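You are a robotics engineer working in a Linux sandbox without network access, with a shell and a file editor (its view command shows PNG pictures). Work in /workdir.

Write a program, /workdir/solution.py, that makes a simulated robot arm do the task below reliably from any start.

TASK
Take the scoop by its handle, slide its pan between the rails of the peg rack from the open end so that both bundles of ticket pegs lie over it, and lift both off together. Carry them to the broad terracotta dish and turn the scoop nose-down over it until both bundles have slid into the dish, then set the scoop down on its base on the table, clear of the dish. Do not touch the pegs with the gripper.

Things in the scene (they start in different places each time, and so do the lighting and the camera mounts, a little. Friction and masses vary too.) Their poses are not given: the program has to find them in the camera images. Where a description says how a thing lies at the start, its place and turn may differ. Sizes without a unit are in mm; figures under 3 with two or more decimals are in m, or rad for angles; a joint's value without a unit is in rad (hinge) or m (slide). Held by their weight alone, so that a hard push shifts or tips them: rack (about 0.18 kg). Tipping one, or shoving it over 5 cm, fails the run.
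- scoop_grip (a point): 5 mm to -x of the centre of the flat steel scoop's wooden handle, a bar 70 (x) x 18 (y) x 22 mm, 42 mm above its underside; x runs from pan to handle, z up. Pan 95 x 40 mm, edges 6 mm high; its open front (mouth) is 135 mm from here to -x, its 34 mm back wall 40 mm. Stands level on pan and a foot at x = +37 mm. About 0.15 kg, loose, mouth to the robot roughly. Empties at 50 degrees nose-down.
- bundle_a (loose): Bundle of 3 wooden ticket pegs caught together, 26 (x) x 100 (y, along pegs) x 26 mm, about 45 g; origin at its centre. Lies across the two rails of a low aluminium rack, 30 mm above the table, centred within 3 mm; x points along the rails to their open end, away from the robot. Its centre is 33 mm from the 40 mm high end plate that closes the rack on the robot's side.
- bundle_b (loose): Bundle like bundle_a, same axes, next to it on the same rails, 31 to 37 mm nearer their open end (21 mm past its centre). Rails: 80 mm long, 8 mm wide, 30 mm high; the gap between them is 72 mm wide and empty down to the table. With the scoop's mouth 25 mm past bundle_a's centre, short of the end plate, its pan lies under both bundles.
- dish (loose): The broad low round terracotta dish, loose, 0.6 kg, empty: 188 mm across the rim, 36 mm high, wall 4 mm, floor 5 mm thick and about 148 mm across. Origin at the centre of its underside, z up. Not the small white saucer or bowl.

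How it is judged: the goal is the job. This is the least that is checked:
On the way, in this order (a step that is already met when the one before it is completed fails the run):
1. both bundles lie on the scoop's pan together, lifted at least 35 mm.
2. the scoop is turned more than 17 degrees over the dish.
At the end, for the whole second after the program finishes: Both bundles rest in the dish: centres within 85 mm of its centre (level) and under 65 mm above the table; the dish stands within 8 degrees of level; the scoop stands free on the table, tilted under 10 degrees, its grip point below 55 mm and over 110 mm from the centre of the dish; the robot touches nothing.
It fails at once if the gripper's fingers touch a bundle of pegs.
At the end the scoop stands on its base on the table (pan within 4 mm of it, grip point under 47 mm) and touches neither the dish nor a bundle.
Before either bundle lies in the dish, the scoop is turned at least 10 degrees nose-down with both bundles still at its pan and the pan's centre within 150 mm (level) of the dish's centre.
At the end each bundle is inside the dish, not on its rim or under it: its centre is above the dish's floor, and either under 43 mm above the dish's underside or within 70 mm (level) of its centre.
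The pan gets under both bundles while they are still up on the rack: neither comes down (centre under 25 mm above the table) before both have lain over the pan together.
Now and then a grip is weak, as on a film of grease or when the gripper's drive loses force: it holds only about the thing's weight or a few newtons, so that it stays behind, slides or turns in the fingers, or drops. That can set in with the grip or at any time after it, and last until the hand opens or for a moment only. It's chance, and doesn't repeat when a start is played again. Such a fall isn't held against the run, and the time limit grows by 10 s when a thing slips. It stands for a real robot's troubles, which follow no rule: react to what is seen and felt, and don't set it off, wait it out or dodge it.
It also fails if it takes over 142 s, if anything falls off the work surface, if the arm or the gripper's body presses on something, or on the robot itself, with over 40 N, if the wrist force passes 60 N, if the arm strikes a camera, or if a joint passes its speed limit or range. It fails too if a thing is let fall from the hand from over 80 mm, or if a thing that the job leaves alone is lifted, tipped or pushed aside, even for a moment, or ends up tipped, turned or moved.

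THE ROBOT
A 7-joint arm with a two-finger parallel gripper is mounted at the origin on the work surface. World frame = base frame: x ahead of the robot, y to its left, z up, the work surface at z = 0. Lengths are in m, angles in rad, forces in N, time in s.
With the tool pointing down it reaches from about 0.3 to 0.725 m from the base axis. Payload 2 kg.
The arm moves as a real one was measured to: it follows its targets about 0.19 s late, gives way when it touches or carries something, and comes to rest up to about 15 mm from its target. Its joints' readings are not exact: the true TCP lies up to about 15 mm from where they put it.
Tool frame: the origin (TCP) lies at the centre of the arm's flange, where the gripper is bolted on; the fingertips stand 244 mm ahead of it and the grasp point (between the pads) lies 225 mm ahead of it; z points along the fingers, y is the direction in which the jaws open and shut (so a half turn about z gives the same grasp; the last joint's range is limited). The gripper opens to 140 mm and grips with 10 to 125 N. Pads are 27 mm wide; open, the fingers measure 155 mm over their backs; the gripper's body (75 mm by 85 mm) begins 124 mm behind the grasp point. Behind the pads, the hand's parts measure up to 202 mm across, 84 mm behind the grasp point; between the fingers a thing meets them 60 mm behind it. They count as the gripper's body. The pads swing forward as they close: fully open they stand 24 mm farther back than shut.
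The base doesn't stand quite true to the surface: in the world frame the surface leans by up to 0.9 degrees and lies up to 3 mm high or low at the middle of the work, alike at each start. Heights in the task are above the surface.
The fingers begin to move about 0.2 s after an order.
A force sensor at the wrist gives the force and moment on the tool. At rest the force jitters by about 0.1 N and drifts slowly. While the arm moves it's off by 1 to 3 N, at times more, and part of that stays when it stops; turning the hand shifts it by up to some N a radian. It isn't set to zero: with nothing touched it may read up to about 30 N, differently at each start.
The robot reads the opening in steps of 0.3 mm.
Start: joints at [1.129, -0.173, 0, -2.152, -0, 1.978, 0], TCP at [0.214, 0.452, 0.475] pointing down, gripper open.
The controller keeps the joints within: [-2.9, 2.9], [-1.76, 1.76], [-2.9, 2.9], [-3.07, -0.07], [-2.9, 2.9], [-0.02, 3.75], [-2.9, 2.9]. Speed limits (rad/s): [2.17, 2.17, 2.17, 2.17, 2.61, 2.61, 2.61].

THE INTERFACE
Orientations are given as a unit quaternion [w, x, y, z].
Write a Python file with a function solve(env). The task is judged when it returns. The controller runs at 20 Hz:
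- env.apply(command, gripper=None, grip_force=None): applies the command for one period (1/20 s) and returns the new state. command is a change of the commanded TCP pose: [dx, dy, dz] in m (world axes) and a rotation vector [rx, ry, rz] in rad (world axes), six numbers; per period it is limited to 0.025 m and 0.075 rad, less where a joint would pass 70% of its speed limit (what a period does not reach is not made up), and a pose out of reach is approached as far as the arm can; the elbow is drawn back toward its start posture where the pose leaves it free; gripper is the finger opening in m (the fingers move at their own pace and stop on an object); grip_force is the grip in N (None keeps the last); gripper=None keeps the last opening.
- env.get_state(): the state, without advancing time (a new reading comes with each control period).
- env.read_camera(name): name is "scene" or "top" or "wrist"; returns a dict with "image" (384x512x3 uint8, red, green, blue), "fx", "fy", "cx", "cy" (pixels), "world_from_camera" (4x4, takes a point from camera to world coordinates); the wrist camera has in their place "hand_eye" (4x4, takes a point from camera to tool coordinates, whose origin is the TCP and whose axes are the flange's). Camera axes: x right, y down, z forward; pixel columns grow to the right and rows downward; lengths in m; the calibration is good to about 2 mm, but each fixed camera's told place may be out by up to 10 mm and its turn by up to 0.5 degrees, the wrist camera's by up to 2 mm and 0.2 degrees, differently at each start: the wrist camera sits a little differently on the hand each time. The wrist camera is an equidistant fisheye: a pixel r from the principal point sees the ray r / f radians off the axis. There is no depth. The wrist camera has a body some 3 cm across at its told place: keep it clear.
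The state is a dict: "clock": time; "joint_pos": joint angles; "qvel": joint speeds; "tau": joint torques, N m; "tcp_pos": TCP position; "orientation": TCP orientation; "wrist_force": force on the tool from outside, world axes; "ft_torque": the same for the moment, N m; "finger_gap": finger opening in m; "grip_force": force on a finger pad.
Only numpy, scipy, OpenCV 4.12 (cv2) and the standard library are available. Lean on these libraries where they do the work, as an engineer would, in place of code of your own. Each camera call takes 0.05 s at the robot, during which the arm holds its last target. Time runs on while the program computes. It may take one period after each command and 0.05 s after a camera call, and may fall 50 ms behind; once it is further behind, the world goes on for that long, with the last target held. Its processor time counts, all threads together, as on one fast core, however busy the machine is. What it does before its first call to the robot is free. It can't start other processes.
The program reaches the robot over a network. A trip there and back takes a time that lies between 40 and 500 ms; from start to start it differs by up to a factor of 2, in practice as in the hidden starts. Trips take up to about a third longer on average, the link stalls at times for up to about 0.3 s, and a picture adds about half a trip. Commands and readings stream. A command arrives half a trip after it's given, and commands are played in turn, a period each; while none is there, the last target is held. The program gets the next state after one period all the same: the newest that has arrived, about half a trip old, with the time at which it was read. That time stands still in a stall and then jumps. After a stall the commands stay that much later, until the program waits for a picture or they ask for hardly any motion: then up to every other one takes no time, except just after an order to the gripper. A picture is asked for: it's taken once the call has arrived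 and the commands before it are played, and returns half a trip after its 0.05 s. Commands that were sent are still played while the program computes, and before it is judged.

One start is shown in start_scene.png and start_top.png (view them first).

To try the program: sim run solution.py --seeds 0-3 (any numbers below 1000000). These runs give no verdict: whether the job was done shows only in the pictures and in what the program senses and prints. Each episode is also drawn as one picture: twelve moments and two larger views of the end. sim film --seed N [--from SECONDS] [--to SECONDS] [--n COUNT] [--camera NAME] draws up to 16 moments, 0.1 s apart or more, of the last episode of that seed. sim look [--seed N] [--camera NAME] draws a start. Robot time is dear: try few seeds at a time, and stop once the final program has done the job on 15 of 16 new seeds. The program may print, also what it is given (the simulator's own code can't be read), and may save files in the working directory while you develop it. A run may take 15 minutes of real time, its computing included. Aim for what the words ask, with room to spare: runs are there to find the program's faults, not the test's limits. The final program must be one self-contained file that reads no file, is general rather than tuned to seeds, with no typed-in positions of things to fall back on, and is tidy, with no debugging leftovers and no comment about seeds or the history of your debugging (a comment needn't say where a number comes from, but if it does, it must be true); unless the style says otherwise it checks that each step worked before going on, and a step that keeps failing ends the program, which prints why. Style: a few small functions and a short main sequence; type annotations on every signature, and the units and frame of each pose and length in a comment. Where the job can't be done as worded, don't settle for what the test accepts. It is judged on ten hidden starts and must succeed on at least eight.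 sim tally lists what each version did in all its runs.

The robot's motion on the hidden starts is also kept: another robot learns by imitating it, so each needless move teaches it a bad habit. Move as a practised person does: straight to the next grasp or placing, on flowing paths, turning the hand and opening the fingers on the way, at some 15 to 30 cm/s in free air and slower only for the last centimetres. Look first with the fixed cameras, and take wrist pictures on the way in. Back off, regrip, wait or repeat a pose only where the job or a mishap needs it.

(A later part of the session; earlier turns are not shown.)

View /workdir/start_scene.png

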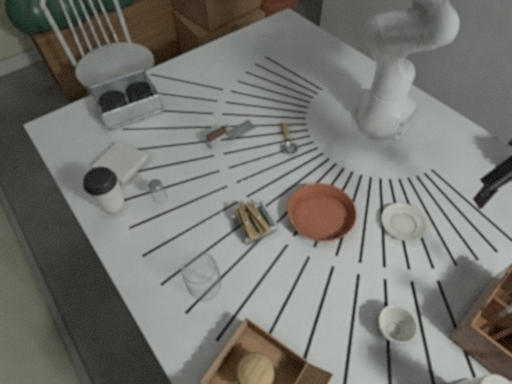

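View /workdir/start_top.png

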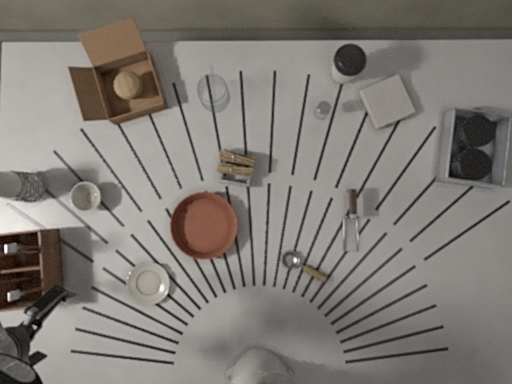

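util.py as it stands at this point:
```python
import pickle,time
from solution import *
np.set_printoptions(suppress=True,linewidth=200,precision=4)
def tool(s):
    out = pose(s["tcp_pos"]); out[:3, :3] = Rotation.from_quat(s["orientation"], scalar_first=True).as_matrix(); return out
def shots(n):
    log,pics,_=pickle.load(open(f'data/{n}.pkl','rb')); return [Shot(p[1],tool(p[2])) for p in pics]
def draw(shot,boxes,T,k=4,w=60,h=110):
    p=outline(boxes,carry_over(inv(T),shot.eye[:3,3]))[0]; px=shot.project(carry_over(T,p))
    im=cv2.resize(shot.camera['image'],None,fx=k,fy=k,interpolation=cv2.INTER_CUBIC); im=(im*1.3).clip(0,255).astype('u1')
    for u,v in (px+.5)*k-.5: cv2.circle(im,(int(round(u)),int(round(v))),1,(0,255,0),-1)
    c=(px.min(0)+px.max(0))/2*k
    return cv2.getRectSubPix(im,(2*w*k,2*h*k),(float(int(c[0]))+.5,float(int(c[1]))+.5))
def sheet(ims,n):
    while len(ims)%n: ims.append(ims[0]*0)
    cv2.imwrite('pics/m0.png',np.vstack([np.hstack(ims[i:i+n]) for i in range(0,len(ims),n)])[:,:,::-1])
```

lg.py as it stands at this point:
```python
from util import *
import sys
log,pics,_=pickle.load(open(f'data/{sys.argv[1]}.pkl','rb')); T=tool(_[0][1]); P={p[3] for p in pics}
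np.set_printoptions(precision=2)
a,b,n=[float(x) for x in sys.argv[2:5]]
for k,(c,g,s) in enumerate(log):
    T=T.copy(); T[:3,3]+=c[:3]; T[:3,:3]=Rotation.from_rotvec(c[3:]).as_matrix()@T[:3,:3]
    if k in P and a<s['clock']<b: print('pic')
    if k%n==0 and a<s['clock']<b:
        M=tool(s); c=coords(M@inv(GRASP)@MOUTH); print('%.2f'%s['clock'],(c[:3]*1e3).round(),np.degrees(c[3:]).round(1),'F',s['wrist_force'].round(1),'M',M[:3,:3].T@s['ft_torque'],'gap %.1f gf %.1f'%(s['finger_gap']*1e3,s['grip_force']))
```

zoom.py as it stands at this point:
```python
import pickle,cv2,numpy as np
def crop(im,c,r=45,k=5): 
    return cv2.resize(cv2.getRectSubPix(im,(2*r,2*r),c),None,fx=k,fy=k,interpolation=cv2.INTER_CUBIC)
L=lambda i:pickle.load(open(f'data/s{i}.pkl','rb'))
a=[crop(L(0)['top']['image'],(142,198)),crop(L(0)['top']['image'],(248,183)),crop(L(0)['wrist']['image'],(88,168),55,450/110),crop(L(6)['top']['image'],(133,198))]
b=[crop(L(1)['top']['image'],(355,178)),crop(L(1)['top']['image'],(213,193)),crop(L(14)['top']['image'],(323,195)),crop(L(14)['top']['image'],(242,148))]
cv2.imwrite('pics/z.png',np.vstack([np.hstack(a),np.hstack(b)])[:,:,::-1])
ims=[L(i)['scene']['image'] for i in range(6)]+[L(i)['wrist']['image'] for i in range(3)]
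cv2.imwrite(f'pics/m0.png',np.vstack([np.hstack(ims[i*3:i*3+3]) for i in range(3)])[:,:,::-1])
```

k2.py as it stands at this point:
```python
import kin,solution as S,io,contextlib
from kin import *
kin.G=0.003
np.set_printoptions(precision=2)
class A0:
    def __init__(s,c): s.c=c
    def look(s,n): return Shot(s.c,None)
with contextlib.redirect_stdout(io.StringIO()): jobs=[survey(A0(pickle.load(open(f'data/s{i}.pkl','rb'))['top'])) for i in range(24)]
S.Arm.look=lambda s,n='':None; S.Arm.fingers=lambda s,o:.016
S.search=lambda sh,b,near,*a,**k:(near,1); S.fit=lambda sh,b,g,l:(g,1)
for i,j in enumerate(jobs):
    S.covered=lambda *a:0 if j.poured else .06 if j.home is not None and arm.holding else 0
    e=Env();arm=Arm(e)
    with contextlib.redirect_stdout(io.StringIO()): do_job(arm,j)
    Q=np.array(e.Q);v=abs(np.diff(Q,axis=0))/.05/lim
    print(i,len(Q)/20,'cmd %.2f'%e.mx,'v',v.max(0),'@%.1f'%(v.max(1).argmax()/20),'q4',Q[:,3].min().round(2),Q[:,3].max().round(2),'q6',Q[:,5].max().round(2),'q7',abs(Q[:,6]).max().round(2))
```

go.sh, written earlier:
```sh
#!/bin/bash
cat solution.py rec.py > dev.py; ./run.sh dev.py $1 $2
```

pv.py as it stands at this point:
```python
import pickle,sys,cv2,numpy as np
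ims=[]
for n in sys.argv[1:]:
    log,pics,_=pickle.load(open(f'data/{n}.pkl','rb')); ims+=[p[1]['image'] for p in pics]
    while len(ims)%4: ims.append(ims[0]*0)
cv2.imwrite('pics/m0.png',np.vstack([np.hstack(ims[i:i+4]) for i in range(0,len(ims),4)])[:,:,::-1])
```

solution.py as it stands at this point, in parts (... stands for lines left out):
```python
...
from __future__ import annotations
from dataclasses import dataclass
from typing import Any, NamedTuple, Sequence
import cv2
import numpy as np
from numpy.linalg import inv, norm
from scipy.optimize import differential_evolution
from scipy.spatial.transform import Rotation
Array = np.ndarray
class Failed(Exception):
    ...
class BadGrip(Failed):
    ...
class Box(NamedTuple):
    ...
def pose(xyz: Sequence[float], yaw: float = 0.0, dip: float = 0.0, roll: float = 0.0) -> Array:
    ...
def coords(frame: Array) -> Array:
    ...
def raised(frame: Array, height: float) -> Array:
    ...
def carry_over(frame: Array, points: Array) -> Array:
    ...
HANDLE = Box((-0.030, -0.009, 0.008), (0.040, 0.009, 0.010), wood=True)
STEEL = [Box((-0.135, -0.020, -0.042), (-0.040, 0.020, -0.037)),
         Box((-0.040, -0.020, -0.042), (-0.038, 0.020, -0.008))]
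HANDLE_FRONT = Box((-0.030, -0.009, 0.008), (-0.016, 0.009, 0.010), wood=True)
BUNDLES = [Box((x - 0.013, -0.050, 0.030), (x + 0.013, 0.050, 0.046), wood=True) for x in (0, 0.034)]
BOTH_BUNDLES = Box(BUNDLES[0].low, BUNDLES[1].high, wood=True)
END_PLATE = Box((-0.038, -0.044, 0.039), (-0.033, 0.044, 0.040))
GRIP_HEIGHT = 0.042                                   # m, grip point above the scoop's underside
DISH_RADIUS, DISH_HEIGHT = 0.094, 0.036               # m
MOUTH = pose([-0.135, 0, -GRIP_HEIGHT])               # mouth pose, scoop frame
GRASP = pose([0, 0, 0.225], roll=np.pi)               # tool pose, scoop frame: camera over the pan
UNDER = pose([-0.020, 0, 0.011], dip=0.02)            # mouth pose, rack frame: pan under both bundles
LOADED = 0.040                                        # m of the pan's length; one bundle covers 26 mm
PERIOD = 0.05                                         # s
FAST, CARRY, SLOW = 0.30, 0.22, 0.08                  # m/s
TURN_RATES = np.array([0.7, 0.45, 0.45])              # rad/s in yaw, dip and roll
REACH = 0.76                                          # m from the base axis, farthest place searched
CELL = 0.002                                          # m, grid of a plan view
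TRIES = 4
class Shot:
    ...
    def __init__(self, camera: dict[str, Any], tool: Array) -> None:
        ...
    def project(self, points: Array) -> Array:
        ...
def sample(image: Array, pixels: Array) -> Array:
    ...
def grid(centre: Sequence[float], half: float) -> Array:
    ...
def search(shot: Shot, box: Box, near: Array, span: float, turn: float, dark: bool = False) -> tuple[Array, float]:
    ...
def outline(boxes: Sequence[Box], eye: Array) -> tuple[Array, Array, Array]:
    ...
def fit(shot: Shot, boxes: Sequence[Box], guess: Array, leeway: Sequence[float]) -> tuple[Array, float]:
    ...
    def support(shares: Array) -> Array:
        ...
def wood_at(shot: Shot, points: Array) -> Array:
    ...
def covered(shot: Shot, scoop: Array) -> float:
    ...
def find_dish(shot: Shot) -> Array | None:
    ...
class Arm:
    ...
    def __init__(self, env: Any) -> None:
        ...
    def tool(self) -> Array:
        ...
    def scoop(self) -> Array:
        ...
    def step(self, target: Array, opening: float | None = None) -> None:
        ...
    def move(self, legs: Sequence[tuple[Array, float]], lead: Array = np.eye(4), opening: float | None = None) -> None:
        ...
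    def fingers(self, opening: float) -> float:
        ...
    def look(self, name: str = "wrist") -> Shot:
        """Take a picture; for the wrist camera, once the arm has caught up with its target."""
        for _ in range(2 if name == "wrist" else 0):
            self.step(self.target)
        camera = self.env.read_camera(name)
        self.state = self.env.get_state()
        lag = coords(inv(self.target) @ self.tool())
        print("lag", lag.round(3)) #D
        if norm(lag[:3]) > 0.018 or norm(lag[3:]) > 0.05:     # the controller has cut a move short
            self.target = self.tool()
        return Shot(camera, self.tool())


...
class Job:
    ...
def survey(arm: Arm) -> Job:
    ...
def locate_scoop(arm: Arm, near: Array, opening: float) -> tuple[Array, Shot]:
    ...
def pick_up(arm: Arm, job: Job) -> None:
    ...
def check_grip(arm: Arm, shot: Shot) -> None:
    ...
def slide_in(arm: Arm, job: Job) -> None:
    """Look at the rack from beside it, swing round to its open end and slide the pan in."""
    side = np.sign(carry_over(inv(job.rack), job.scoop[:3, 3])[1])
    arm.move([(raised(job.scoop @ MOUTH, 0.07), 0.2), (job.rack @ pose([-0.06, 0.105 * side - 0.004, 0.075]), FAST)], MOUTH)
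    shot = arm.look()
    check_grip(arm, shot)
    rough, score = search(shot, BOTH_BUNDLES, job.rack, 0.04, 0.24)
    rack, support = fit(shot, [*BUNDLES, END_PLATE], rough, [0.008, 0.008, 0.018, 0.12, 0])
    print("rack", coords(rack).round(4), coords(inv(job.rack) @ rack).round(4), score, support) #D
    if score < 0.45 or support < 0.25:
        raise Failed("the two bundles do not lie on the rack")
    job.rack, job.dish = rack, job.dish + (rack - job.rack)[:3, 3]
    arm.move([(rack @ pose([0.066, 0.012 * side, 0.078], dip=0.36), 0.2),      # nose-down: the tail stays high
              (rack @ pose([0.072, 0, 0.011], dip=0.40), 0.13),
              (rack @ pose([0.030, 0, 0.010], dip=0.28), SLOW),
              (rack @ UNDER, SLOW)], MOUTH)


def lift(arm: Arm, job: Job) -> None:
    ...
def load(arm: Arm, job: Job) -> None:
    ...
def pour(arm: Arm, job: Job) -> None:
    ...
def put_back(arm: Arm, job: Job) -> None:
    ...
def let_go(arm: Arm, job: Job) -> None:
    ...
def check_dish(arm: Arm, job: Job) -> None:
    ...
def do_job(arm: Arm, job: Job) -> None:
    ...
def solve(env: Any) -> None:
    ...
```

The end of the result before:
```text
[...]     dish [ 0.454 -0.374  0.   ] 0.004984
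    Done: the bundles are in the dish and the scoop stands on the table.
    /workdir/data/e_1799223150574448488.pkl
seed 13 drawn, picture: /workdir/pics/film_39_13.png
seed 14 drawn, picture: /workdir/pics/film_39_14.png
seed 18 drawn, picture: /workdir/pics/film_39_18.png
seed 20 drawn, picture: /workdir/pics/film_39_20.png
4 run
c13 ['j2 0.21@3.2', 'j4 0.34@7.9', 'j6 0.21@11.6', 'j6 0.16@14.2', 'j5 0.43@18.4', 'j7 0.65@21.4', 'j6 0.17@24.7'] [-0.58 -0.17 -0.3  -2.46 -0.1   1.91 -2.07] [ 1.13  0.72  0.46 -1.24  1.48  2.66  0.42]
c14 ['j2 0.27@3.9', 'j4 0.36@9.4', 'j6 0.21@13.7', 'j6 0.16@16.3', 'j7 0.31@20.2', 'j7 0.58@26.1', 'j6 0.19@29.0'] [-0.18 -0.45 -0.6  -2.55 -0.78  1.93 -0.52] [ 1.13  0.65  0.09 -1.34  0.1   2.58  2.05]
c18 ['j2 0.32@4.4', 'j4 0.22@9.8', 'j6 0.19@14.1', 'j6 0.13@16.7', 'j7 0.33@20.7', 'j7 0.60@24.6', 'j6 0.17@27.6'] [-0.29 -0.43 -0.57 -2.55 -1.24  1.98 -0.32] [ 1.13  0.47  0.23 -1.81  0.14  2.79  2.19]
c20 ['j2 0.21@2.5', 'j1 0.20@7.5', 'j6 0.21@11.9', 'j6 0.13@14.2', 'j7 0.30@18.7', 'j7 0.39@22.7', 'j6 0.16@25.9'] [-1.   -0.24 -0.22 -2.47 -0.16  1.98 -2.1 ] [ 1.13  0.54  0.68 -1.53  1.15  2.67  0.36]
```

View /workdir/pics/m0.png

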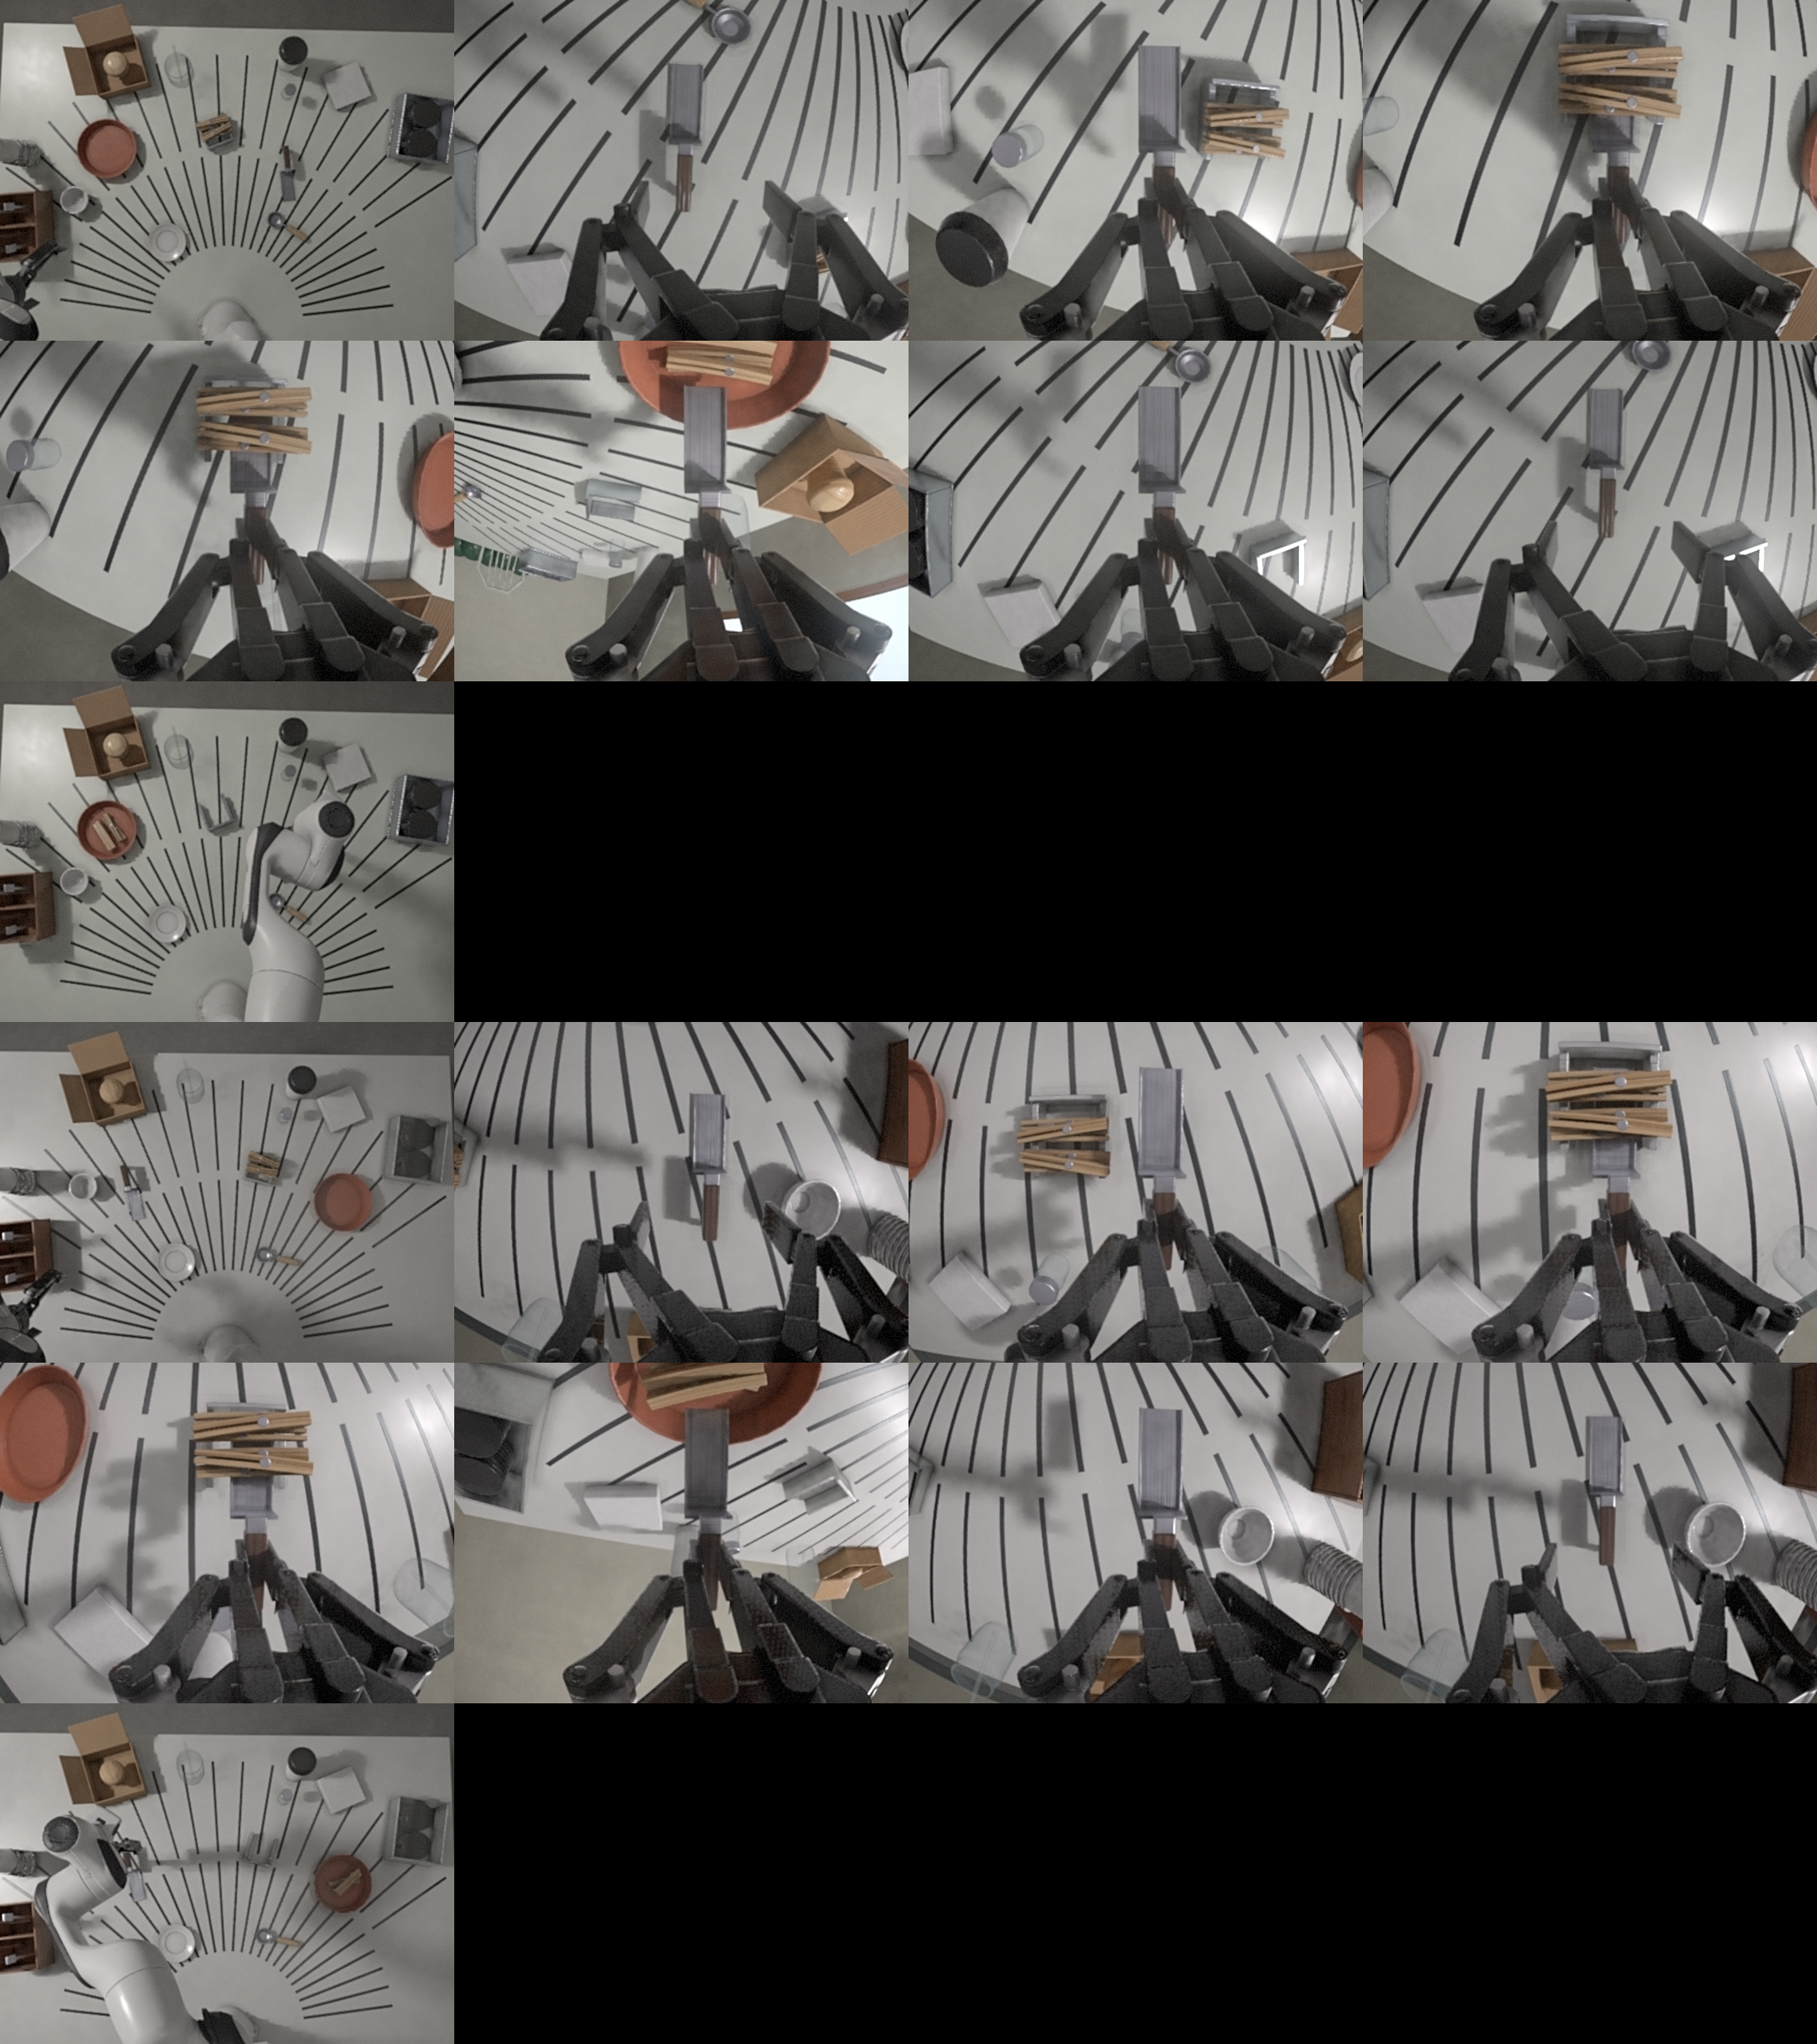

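```bash
cd /workdir; cat > df.py <<'E'
from util import *
import sys
ims=[]
for n in sys.argv[1:]:
    S=shots(n); a,b=[cv2.GaussianBlur(s.camera['image'],(0,0),.8).astype('f4') for s in (S[0],[s for s in S if not s.fisheye][-1])]
    b*=np.median(a/(b+1e-3))
    ims.append(np.hstack([b,128+4*(b-a)]).clip(0,255).astype('u1')[:330])
sheet(ims,2)
E
python3 df.py c13 c14 c18 c20; sim film --seed 20 --from 10.3 --to 12.5 --n 8 --camera scene;  sim film --seed 14 --from 12 --to 14.4 --n 8 --camera scene
```

View /workdir/pics/m0.png

```text
picture: /workdir/pics/part_0_20.png
picture: /workdir/pics/part_1_14.png
```

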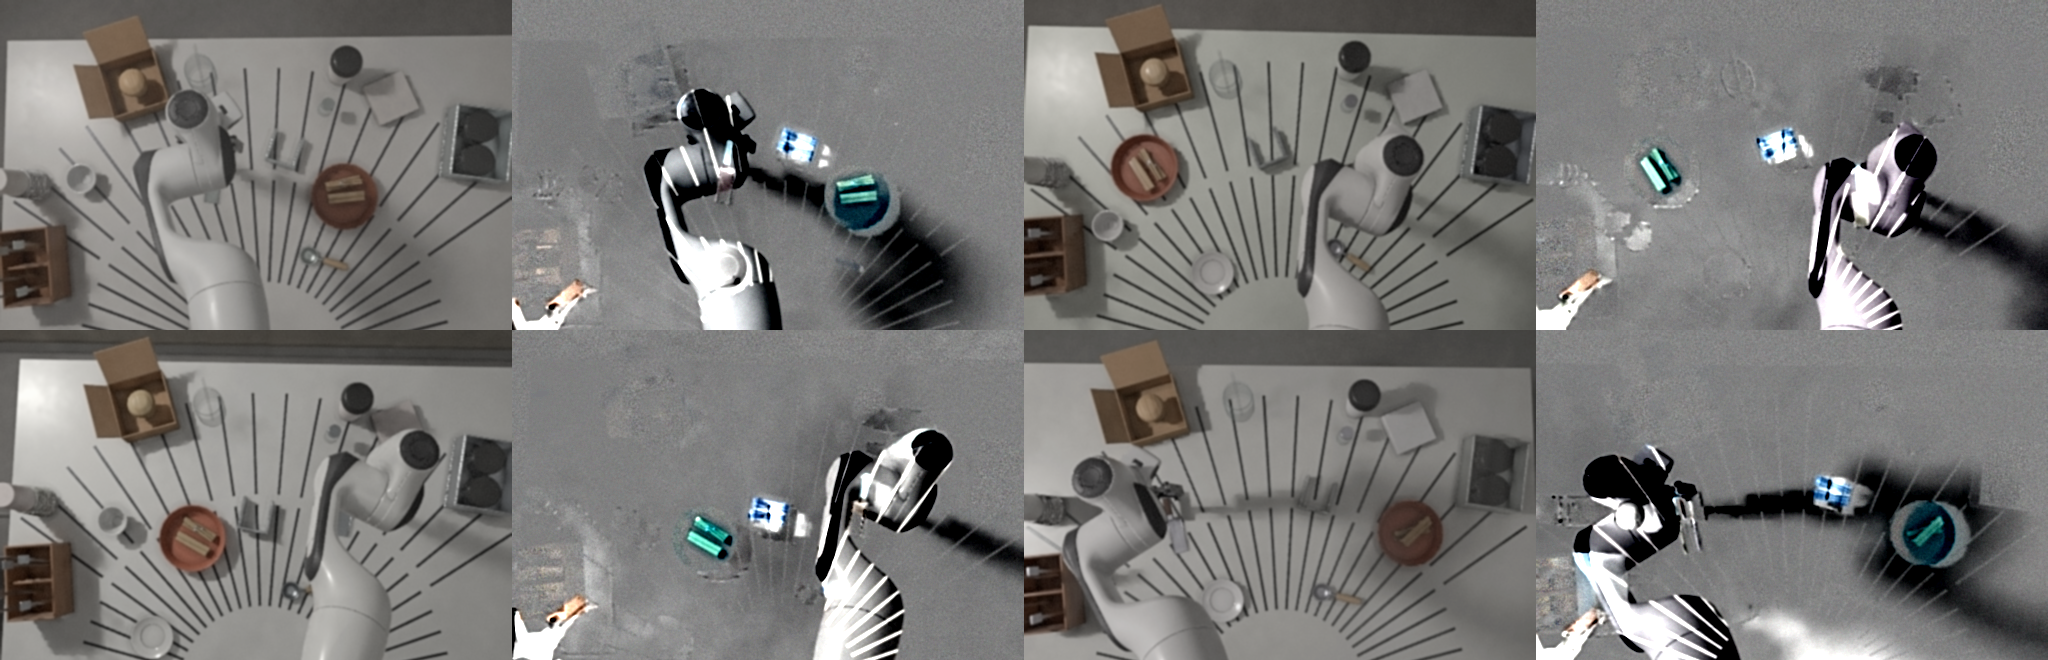

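View /workdir/pics/part_1_14.png

```bash
cd /workdir; python3 lg.py c14 10.5 15 2; cat > t5.py <<'E'
from util import *
from zoom import crop
S=shots('c14'); a=[crop(s.camera['image'],(205,85),45,7) for s in (S[0],S[-1])]+[crop(cv2.convertScaleAbs(S[0].camera['image'].astype('f4')-S[-1].camera['image'],None,6,128),(205,85),45,7)]
sheet([(x*1.3).clip(0,255).astype('u1') for x in a],3)
E
python3 t5.py
```

View /workdir/pics/m0.png

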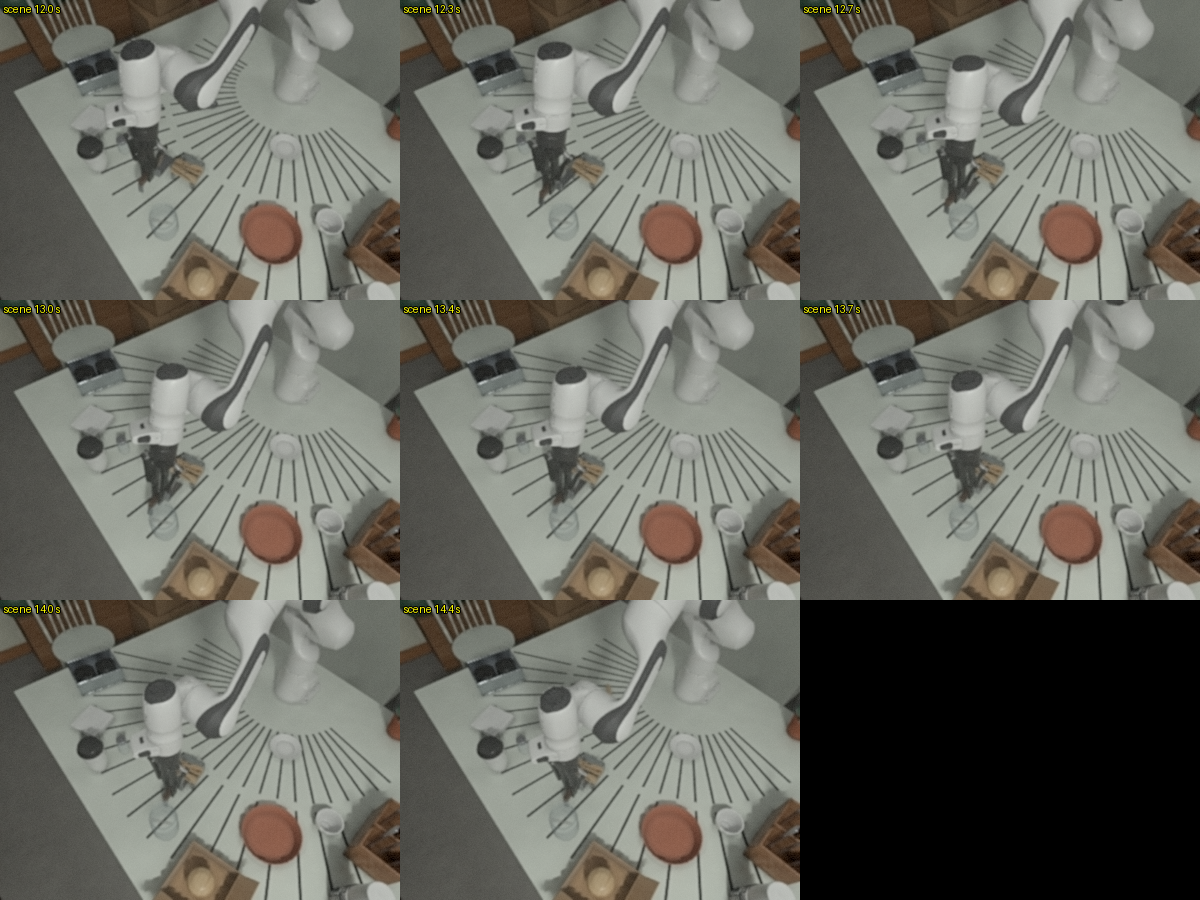

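```text
pic
10.57 [585. -87.  73.] [23.2  0.5  0.5] F [ 8.9  6.9 -5.8] M [-0.14 -0.1   0.22] gap 16.1 gf 49.0
10.65 [585. -87.  73.] [23.2  0.5  0.5] F [ 8.9  6.9 -5.8] M [-0.14 -0.1   0.21] gap 16.1 gf 49.0
10.75 [585. -87.  73.] [23.2  0.5  0.5] F [ 8.7  7.  -5.7] M [-0.14 -0.11  0.22] gap 16.1 gf 49.0
10.85 [585. -87.  73.] [23.2  0.5  0.5] F [ 8.9  7.  -5.9] M [-0.14 -0.12  0.22] gap 16.1 gf 49.0
10.88 [585. -87.  73.] [23.2  0.5  0.5] F [ 8.7  7.  -5.7] M [-0.14 -0.1   0.22] gap 16.1 gf 49.0
10.93 [585. -87.  73.] [23.2  0.5  0.5] F [ 8.8  6.9 -5.7] M [-0.15 -0.11  0.22] gap 16.1 gf 49.0
11.03 [585. -87.  73.] [23.2  0.5  0.5] F [ 8.9  7.  -6. ] M [-0.15 -0.11  0.23] gap 16.1 gf 49.0
11.28 [585. -87.  73.] [23.2  0.5  0.5] F [ 8.9  7.  -5.9] M [-0.13 -0.1   0.22] gap 16.1 gf 49.0
11.31 [585. -87.  73.] [23.2  0.5  0.5] F [ 8.9  6.7 -5.9] M [-0.15 -0.12  0.22] gap 16.1 gf 49.0
11.41 [585. -87.  73.] [23.2  0.6  0.5] F [ 8.7  7.  -5.8] M [-0.21 -0.16  0.23] gap 16.1 gf 49.0
11.51 [587. -84.  74.] [23.4  0.8  0.5] F [ 7.6  6.4 -5.5] M [-0.18 -0.28  0.22] gap 16.1 gf 49.0
11.65 [599. -72.  74.] [23.6  2.5  0.1] F [ 9.4  7.7 -5.9] M [-0.22 -0.31  0.22] gap 16.1 gf 49.0
11.81 [618. -50.  75.] [23.7  5.6 -0.4] F [10.8  7.3 -5.3] M [-0.09 -0.21  0.21] gap 16.1 gf 49.0
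11.91 [628. -37.  75.] [23.7  7.5 -0.5] F [ 8.9  8.1 -6.3] M [-0.13 -0.45  0.21] gap 16.1 gf 49.0
11.97 [634. -28.  76.] [23.7  8.8 -0.5] F [10.1  7.1 -5.6] M [-0.15 -0.49  0.22] gap 16.1 gf 49.0
12.07 [645. -13.  76.] [23.6 11.3 -0.6] F [ 7.8  6.  -6.1] M [-0.15 -0.6   0.19] gap 16.1 gf 49.0
12.17 [656.   4.  76.] [23.6 13.8 -0.7] F [ 8.4  8.1 -6.2] M [-0.14 -0.68  0.2 ] gap 16.1 gf 49.0
12.28 [666.  22.  75.] [23.5 16.4 -0.7] F [10.   8.2 -4.7] M [-0.08 -0.73  0.2 ] gap 16.1 gf 49.0
12.38 [672.  35.  71.] [23.5 18.2 -0.7] F [ 8.6  8.5 -5.5] M [-0.05 -0.78  0.19] gap 16.1 gf 49.0
12.49 [675.  44.  64.] [23.5 19.4 -0.7] F [ 9.5  8.  -6.1] M [-0.07 -0.81  0.19] gap 16.1 gf 49.0
12.59 [674.  48.  53.] [23.3 20.  -0.6] F [ 9.2  8.1 -5.1] M [-0.09 -0.95  0.17] gap 16.1 gf 49.0
12.66 [672.  49.  46.] [23.2 20.2 -0.6] F [ 8.8  7.  -6. ] M [-0.11 -1.01  0.18] gap 16.1 gf 49.0
12.76 [669.  50.  37.] [23.  20.3 -0.6] F [10.3  8.1 -6. ] M [-0.14 -1.04  0.2 ] gap 16.1 gf 49.0
12.89 [666.  50.  26.] [22.8 20.3 -0.5] F [ 9.7  8.  -5.9] M [-0.17 -1.    0.19] gap 16.1 gf 49.0
12.99 [662.  51.  18.] [22.8 19.9 -0.4] F [ 8.5  8.6 -5.9] M [-0.16 -1.02  0.18] gap 16.1 gf 49.0
13.07 [658.  51.  14.] [22.8 19.5 -0.2] F [ 9.1  7.9 -7. ] M [-0.32 -0.97  0.2 ] gap 16.1 gf 49.0
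13.18 [656.  51.  12.] [22.8 19.2 -0.2] F [ 9.1  7.7 -5.7] M [-0.23 -0.94  0.2 ] gap 16.1 gf 49.0
13.28 [652.  49.  11.] [22.8 18.7 -0.1] F [ 9.3  7.3 -5.5] M [-0.22 -0.83  0.19] gap 16.1 gf 49.1
13.38 [645.  48.   9.] [22.7 17.5  0.2] F [ 9.   7.6 -6.7] M [-0.29 -0.85  0.2 ] gap 16.1 gf 49.1
13.47 [634.  46.   8.] [22.6 15.8  0.5] F [ 8.9  6.5 -6.6] M [-0.2  -0.83  0.19] gap 16.1 gf 49.0
13.56 [625.  44.   8.] [22.6 14.1  0.7] F [ 9.4  6.2 -7.2] M [-0.18 -0.79  0.2 ] gap 16.1 gf 49.0
13.66 [615.  42.  11.] [22.7 11.9  0.8] F [ 8.8  7.4 -5.9] M [-0.17 -0.67  0.21] gap 16.1 gf 49.0
13.79 [603.  39.  13.] [22.7  8.9  1. ] F [ 9.1  7.7 -6. ] M [-0.18 -0.51  0.21] gap 16.1 gf 49.0
pic
14.96 [587.  30.  10.] [22.7  1.7  1. ] F [ 8.8  7.1 -6.2] M [-0.16 -0.16  0.23] gap 16.1 gf 49.0
```

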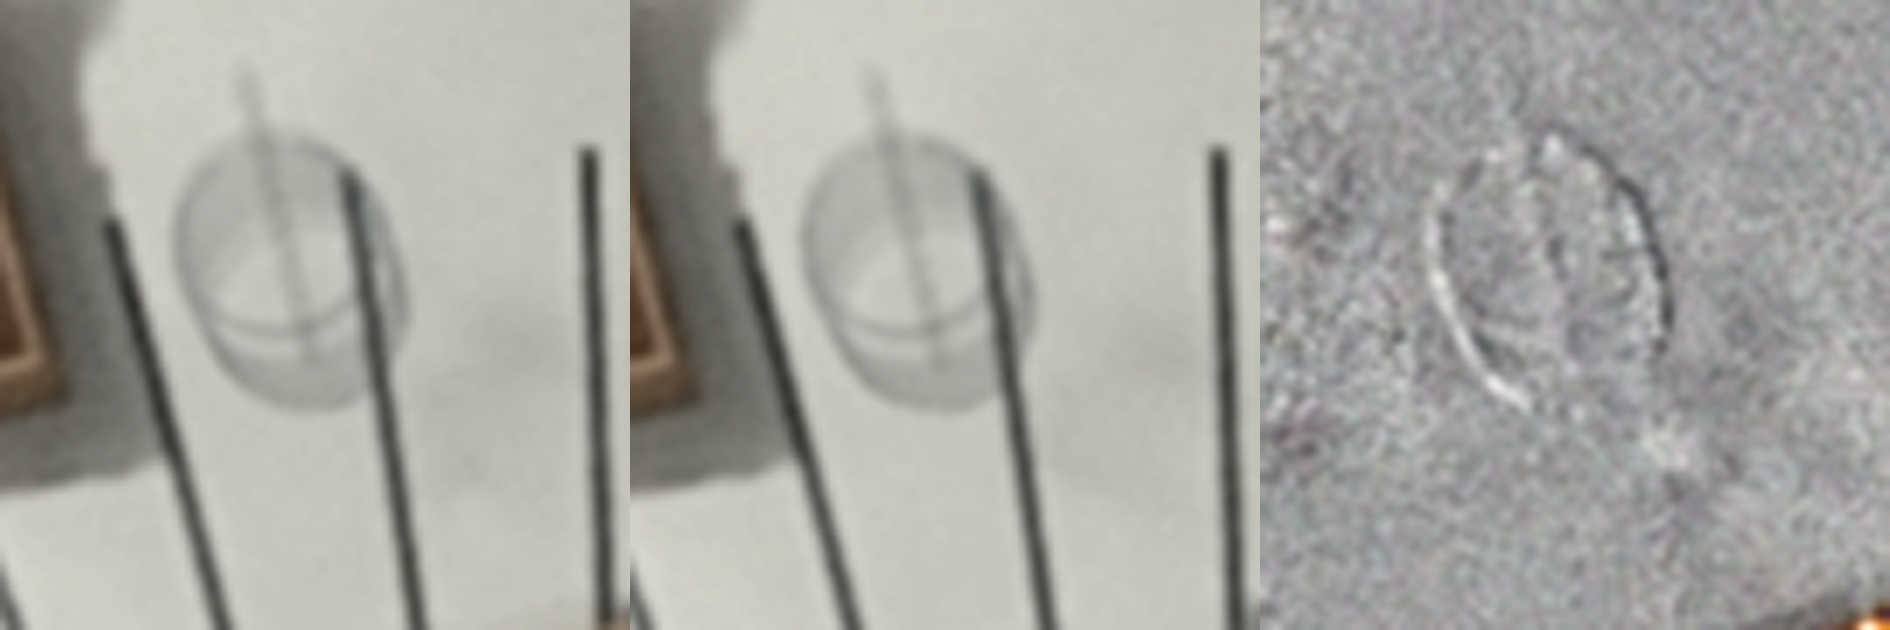

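```bash
cd /workdir; python3 - <<'E'
s=open('solution.py').read()
a=s.index("    arm.move([(rack @ pose([0.066"); b=s.index("def lift(")
s=s[:a]+'''    # Other things stand round the work area: enter nose-down, and keep a far tail toward the middle.
    tail = carry_over(rack, np.array([0.2, 0, 0]))
    steer = np.clip((np.clip(tail[1], -0.05, 0.05) - tail[1]) / 0.17, -0.22, 0.22) if norm(tail) > 0.72 else 0.0
    arm.move([(rack @ pose([0.064, 0.012 * side, 0.078], steer, 0.42), 0.2),
              (rack @ pose([0.071, 0, 0.011], steer, 0.55), 0.13),
              (rack @ pose([0.042, 0, 0.009], steer, 0.45), SLOW),
              (rack @ pose([0.020, 0, 0.009], 0.6 * steer, 0.25), SLOW),
              (rack @ UNDER, SLOW)], MOUTH)


'''+s[b:]
s=s.replace("if score < 0.45 or support < 0.25:","if score < 0.45:")
open('solution.py','w').write(s)
E
cat > cl.py <<'E'
from util import *
import sys
from scipy.optimize import least_squares
S=shots('c20')
P=least_squares(lambda p:np.r_[S[2].project(p[None]).astype('f8')[0]-[152,303],S[3].project(p[None]).astype('f8')[0]-[246,318]],[.75,-.18,.07],diff_step=1e-3); print('shaker cap',P.x,P.fun)
S=shots('c14')
def back(sh,px,z):
    c=sh.camera; d=sh.eye[:3,:3]@[(px[0]-c['cx'])/c['fx'],(px[1]-c['cy'])/c['fy'],1]; return sh.eye[:3,3]+d*(z-sh.eye[2,3])/d[2]
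g=back(S[0],(160+305/7,40+305/7),0)+[.6072-.592,.0356-.054,0]; print('glass',g)
pts=np.array([[x,y,z] for x in (.034,.04) for y in (-.009,0,.009) for z in np.linspace(-.042,.011,12)])
for n,c,r,h in [(a,P.x,.018,P.x[2]) if '20' in a else (a,g,.043,.08) for a in sys.argv[1:]]:
    log=pickle.load(open(f'data/{n}.pkl','rb'))[0]; o=[]
    for _,_,s in log:
        q=carry_over(tool(s)@inv(GRASP),pts); dr=norm(q[:,:2]-c[:2],axis=1)-r; dz=q[:,2]-h
        o.append((np.where((dr>0)&(dz>0),np.hypot(dr,dz),np.maximum(dr,dz)).min(),s['clock']))
    print(n,min(o))
E
python3 cl.py c14 c20; python3 k2.py
```

```text
shaker cap [ 0.7363 -0.1841  0.0716] [ 0.0367 -0.1349 -0.0139  0.1037]
glass [0.8006 0.1562 0.    ]
c14 (np.float64(-0.009448179738174203), 13.125)
c20 (np.float64(0.0031118883582434316), 11.625)
0 21.15 cmd 0.66 v [0.16 0.26 0.27 0.33 0.32 0.27 0.52] @16.4 q4 -2.52 -1.52 q6 3.02 q7 2.13
1 21.95 cmd 0.70 v [0.24 0.42 0.28 0.34 0.32 0.26 0.37] @2.5 q4 -2.55 -1.5 q6 3.04 q7 1.97
2 20.3 cmd 0.66 v [0.16 0.27 0.25 0.39 0.39 0.27 0.61] @15.8 q4 -2.44 -1.52 q6 2.99 q7 2.13
3 22.8 cmd 0.67 v [0.33 0.43 0.34 0.41 0.33 0.26 0.47] @18.4 q4 -2.52 -1.51 q6 3.04 q7 1.88
4 22.65 cmd 0.66 v [0.38 0.4  0.19 0.52 0.34 0.29 0.57] @18.6 q4 -2.51 -1.35 q6 3.09 q7 1.92
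5 21.0 cmd 0.71 v [0.22 0.26 0.2  0.34 0.32 0.32 0.61] @16.8 q4 -2.32 -1.46 q6 2.97 q7 2.16
6 20.7 cmd 0.72 v [0.2  0.26 0.2  0.33 0.26 0.28 0.52] @16.2 q4 -2.53 -1.52 q6 3.11 q7 2.16
7 22.15 cmd 0.60 v [0.3  0.67 0.37 0.33 0.65 0.27 0.5 ] @2.9 q4 -2.72 -1.64 q6 3.07 q7 2.15
8 22.1 cmd 0.72 v [0.3  0.58 0.34 0.33 0.52 0.28 0.46] @2.8 q4 -2.69 -1.72 q6 3.11 q7 2.16
9 20.15 cmd 0.58 v [0.15 0.25 0.36 0.28 0.4  0.26 0.43] @14.8 q4 -2.72 -1.85 q6 3.04 q7 2.14
10 21.8 cmd 0.62 v [0.38 0.52 0.45 0.39 0.44 0.28 0.43] @2.7 q4 -2.64 -1.77 q6 3.11 q7 2.2
11 21.6 cmd 0.68 v [0.38 0.5  0.44 0.49 0.44 0.29 0.56] @17.2 q4 -2.59 -1.52 q6 2.96 q7 2.22
12 20.4 cmd 0.70 v [0.18 0.33 0.46 0.39 0.31 0.26 0.57] @16.0 q4 -2.72 -1.79 q6 3.0 q7 2.13
13 20.2 cmd 0.60 v [0.22 0.25 0.29 0.39 0.48 0.27 0.69] @15.8 q4 -2.49 -1.23 q6 2.87 q7 2.14
14 22.05 cmd 0.65 v [0.21 0.46 0.25 0.47 0.26 0.26 0.42] @17.0 q4 -2.57 -1.36 q6 2.89 q7 1.86
15 20.45 cmd 0.60 v [0.33 0.28 0.4  0.28 0.43 0.25 0.52] @16.1 q4 -2.7 -1.97 q6 3.06 q7 2.2
16 20.55 cmd 0.73 v [0.15 0.3  0.17 0.44 0.32 0.24 0.42] @17.1 q4 -2.36 -1.43 q6 2.83 q7 2.14
17 22.0 cmd 0.62 v [0.27 0.45 0.27 0.37 0.35 0.25 0.33] @2.7 q4 -2.59 -1.49 q6 2.9 q7 1.93
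18 20.35 cmd 0.66 v [0.94 1.31 0.76 0.46 1.56 0.37 1.35] @16.9 q4 -2.56 -1.81 q6 3.06 q7 2.22
19 22.3 cmd 0.60 v [0.48 0.4  0.62 0.41 0.52 0.27 0.49] @18.4 q4 -2.5 -1.54 q6 3.01 q7 2.13
20 21.1 cmd 0.72 v [0.19 0.26 0.24 0.32 0.29 0.24 0.4 ] @16.2 q4 -2.53 -1.5 q6 2.9 q7 2.14
21 19.8 cmd 0.55 v [0.16 0.22 0.34 0.3  0.41 0.26 0.62] @15.3 q4 -2.57 -1.61 q6 2.98 q7 2.15
22 22.15 cmd 0.62 v [0.48 0.41 0.59 0.5  0.44 0.29 0.45] @18.2 q4 -2.57 -1.4 q6 3.05 q7 2.19
23 20.5 cmd 0.61 v [0.13 0.26 0.38 0.35 0.44 0.27 0.69] @16.1 q4 -2.56 -1.74 q6 3.04 q7 2.15
```

```bash
cd /workdir; python3 - <<'E'
s=open('solution.py').read()
a=s.index("    # Other things stand"); b=s.index("def lift(")
s=s[:a]+'''    # Other things stand round the work area: a tail that comes near them is kept high and toward the middle.
    tail, steer, dip = carry_over(rack, np.array([0.2, 0, 0])), 0.0, 0.35
    if norm(tail) > 0.71:
        steer, dip = np.clip((np.clip(tail[1], -0.05, 0.05) - tail[1]) / 0.17, -0.22, 0.22), 0.55
    arm.move([(rack @ pose([0.064, 0.012 * side, 0.078], steer, 0.75 * dip), 0.2),
              (rack @ pose([0.071, 0, 0.011], steer, dip), 0.13),
              (rack @ pose([0.042, 0, 0.009], steer, 0.8 * dip), SLOW),
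              (rack @ pose([0.020, 0, 0.009], 0.6 * steer, 0.45 * dip), SLOW),
              (rack @ UNDER, SLOW)], MOUTH)


'''+s[b:]
s=s.replace('''        print("lag", lag.round(3)) #D\n''','')
s=s.replace('''cut a move short
''','''cut a move short
            print("RESYNC", lag.round(3)) #D
''')
open('solution.py','w').write(s)
E
./go.sh 14,20 d | grep -v '\[wrist\|\[top'; python3 cl.py d14 d20; python3 df.py d14 d20
cat > path.py <<'E'
from util import *
import sys
n=sys.argv[1]; r=[float(x) for x in sys.argv[2:6]]; R=pose(r[:3],r[3]); log,pics,_=pickle.load(open(f'data/{n}.pkl','rb'))
np.set_printoptions(precision=1)
for l in log[pics[2][3]:pics[3][3]+1:2]:
    M=inv(R)@tool(l[2])@inv(GRASP)@MOUTH; c=coords(M); s=(.05-c[0])/np.cos(c[4])
    print(round(l[2]['clock'],2),c[:3]*1e3,np.degrees(c[3:]),'lip at b edge',round(1e3*(c[2]+s*np.sin(c[4])+.006),1) if s>0 else '')
E
```

View /workdir/pics/m0.png

```text
seed 14: ran (35.86 s, 0.75 s of it while the program computed)
  peaks (forces smoothed over 0.04 s; joint_speed as a share of its limit): {'wrist_N': 4.66, 'joint_speed': 0.57}
  printed:
    survey 0.5937743186950684 0.8249413967132568
    scoop [ 0.5264 -0.1851  0.0401  0.1285 -0.      0.    ] 0.22753426432609558 0.49989068508148193
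    grasp [ 0.0013  0.     -0.0028  0.      0.0106  0.    ] 0.016116
    held [ 0.0002  0.0003  0.      0.0039 -0.0222  0.    ] 0.5530891418457031
    rack [ 0.6067  0.037  -0.0091  0.3648 -0.      0.    ] [ 0.0084 -0.0013 -0.0091 -0.0352 -0.      0.    ] 0.765889585018158 0.44846677780151367
    in [-0.0171  0.003   0.0015 -0.0297  0.0378  0.0116] [-0.0018  0.0024  0.0045  0.0142 -0.      0.    ] 0.4544544517993927 0.064
    up 0.058
    poured 0.0
    held [ 0.0003  0.0002  0.      0.0054 -0.0221  0.    ] 0.5751687288284302
    scoop [ 0.5233 -0.1872  0.04    0.1224 -0.      0.    ] 0.2459234893321991 0.4898762106895447
    dish [0.534 0.392 0.   ] 0.004828
    Done: the bundles are in the dish and the scoop stands on the table.
    /workdir/data/e_1799223281795363685.pkl
seed 20: ran (31.65 s, 0.72 s of it while the program computed)
  peaks (forces smoothed over 0.04 s; joint_speed as a share of its limit): {'wrist_N': 3.65, 'joint_speed': 0.39}
  printed:
    survey 0.5651513338088989 0.8506922721862793
    scoop [ 0.5436  0.3185  0.0386  0.2603 -0.      0.    ] 0.6420242786407471 0.6001973152160645
    grasp [ 0.0052  0.     -0.0031  0.      0.0094 -0.    ] 0.016116
    held [-0.0012 -0.0008  0.     -0.0047 -0.0184 -0.    ] 0.5773500204086304
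    rack [ 0.563  -0.1089  0.0026 -0.2528 -0.      0.    ] [-0.0017 -0.0039  0.0026 -0.0128 -0.      0.    ] 0.851769208908081 0.5392233729362488
    in [-0.018   0.0032  0.0059  0.023   0.0356  0.0098] [-0.0016 -0.002   0.0006 -0.0117 -0.      0.    ] 0.24962200224399567 0.052000000000000005
    up 0.052000000000000005
    poured 0.0
    held [-0.0006 -0.0012  0.      0.0013 -0.016  -0.    ] 0.6142352819442749
    scoop [ 0.5443  0.3115  0.036   0.2784 -0.      0.    ] 0.6327317357063293 0.5813071131706238
    dish [ 0.454 -0.374  0.   ] 0.007692
    Done: the bundles are in the dish and the scoop stands on the table.
    /workdir/data/e_1799223278814610603.pkl
seed 14 drawn, picture: /workdir/pics/film_41_14.png
seed 20 drawn, picture: /workdir/pics/film_41_20.png
2 run
shaker cap [ 0.7363 -0.1841  0.0716] [ 0.0367 -0.1349 -0.0139  0.1037]
glass [0.8006 0.1562 0.    ]
d14 (np.float64(0.020373937895594916), 20.1)
d20 (np.float64(0.023412064695834695), 14.55)
```

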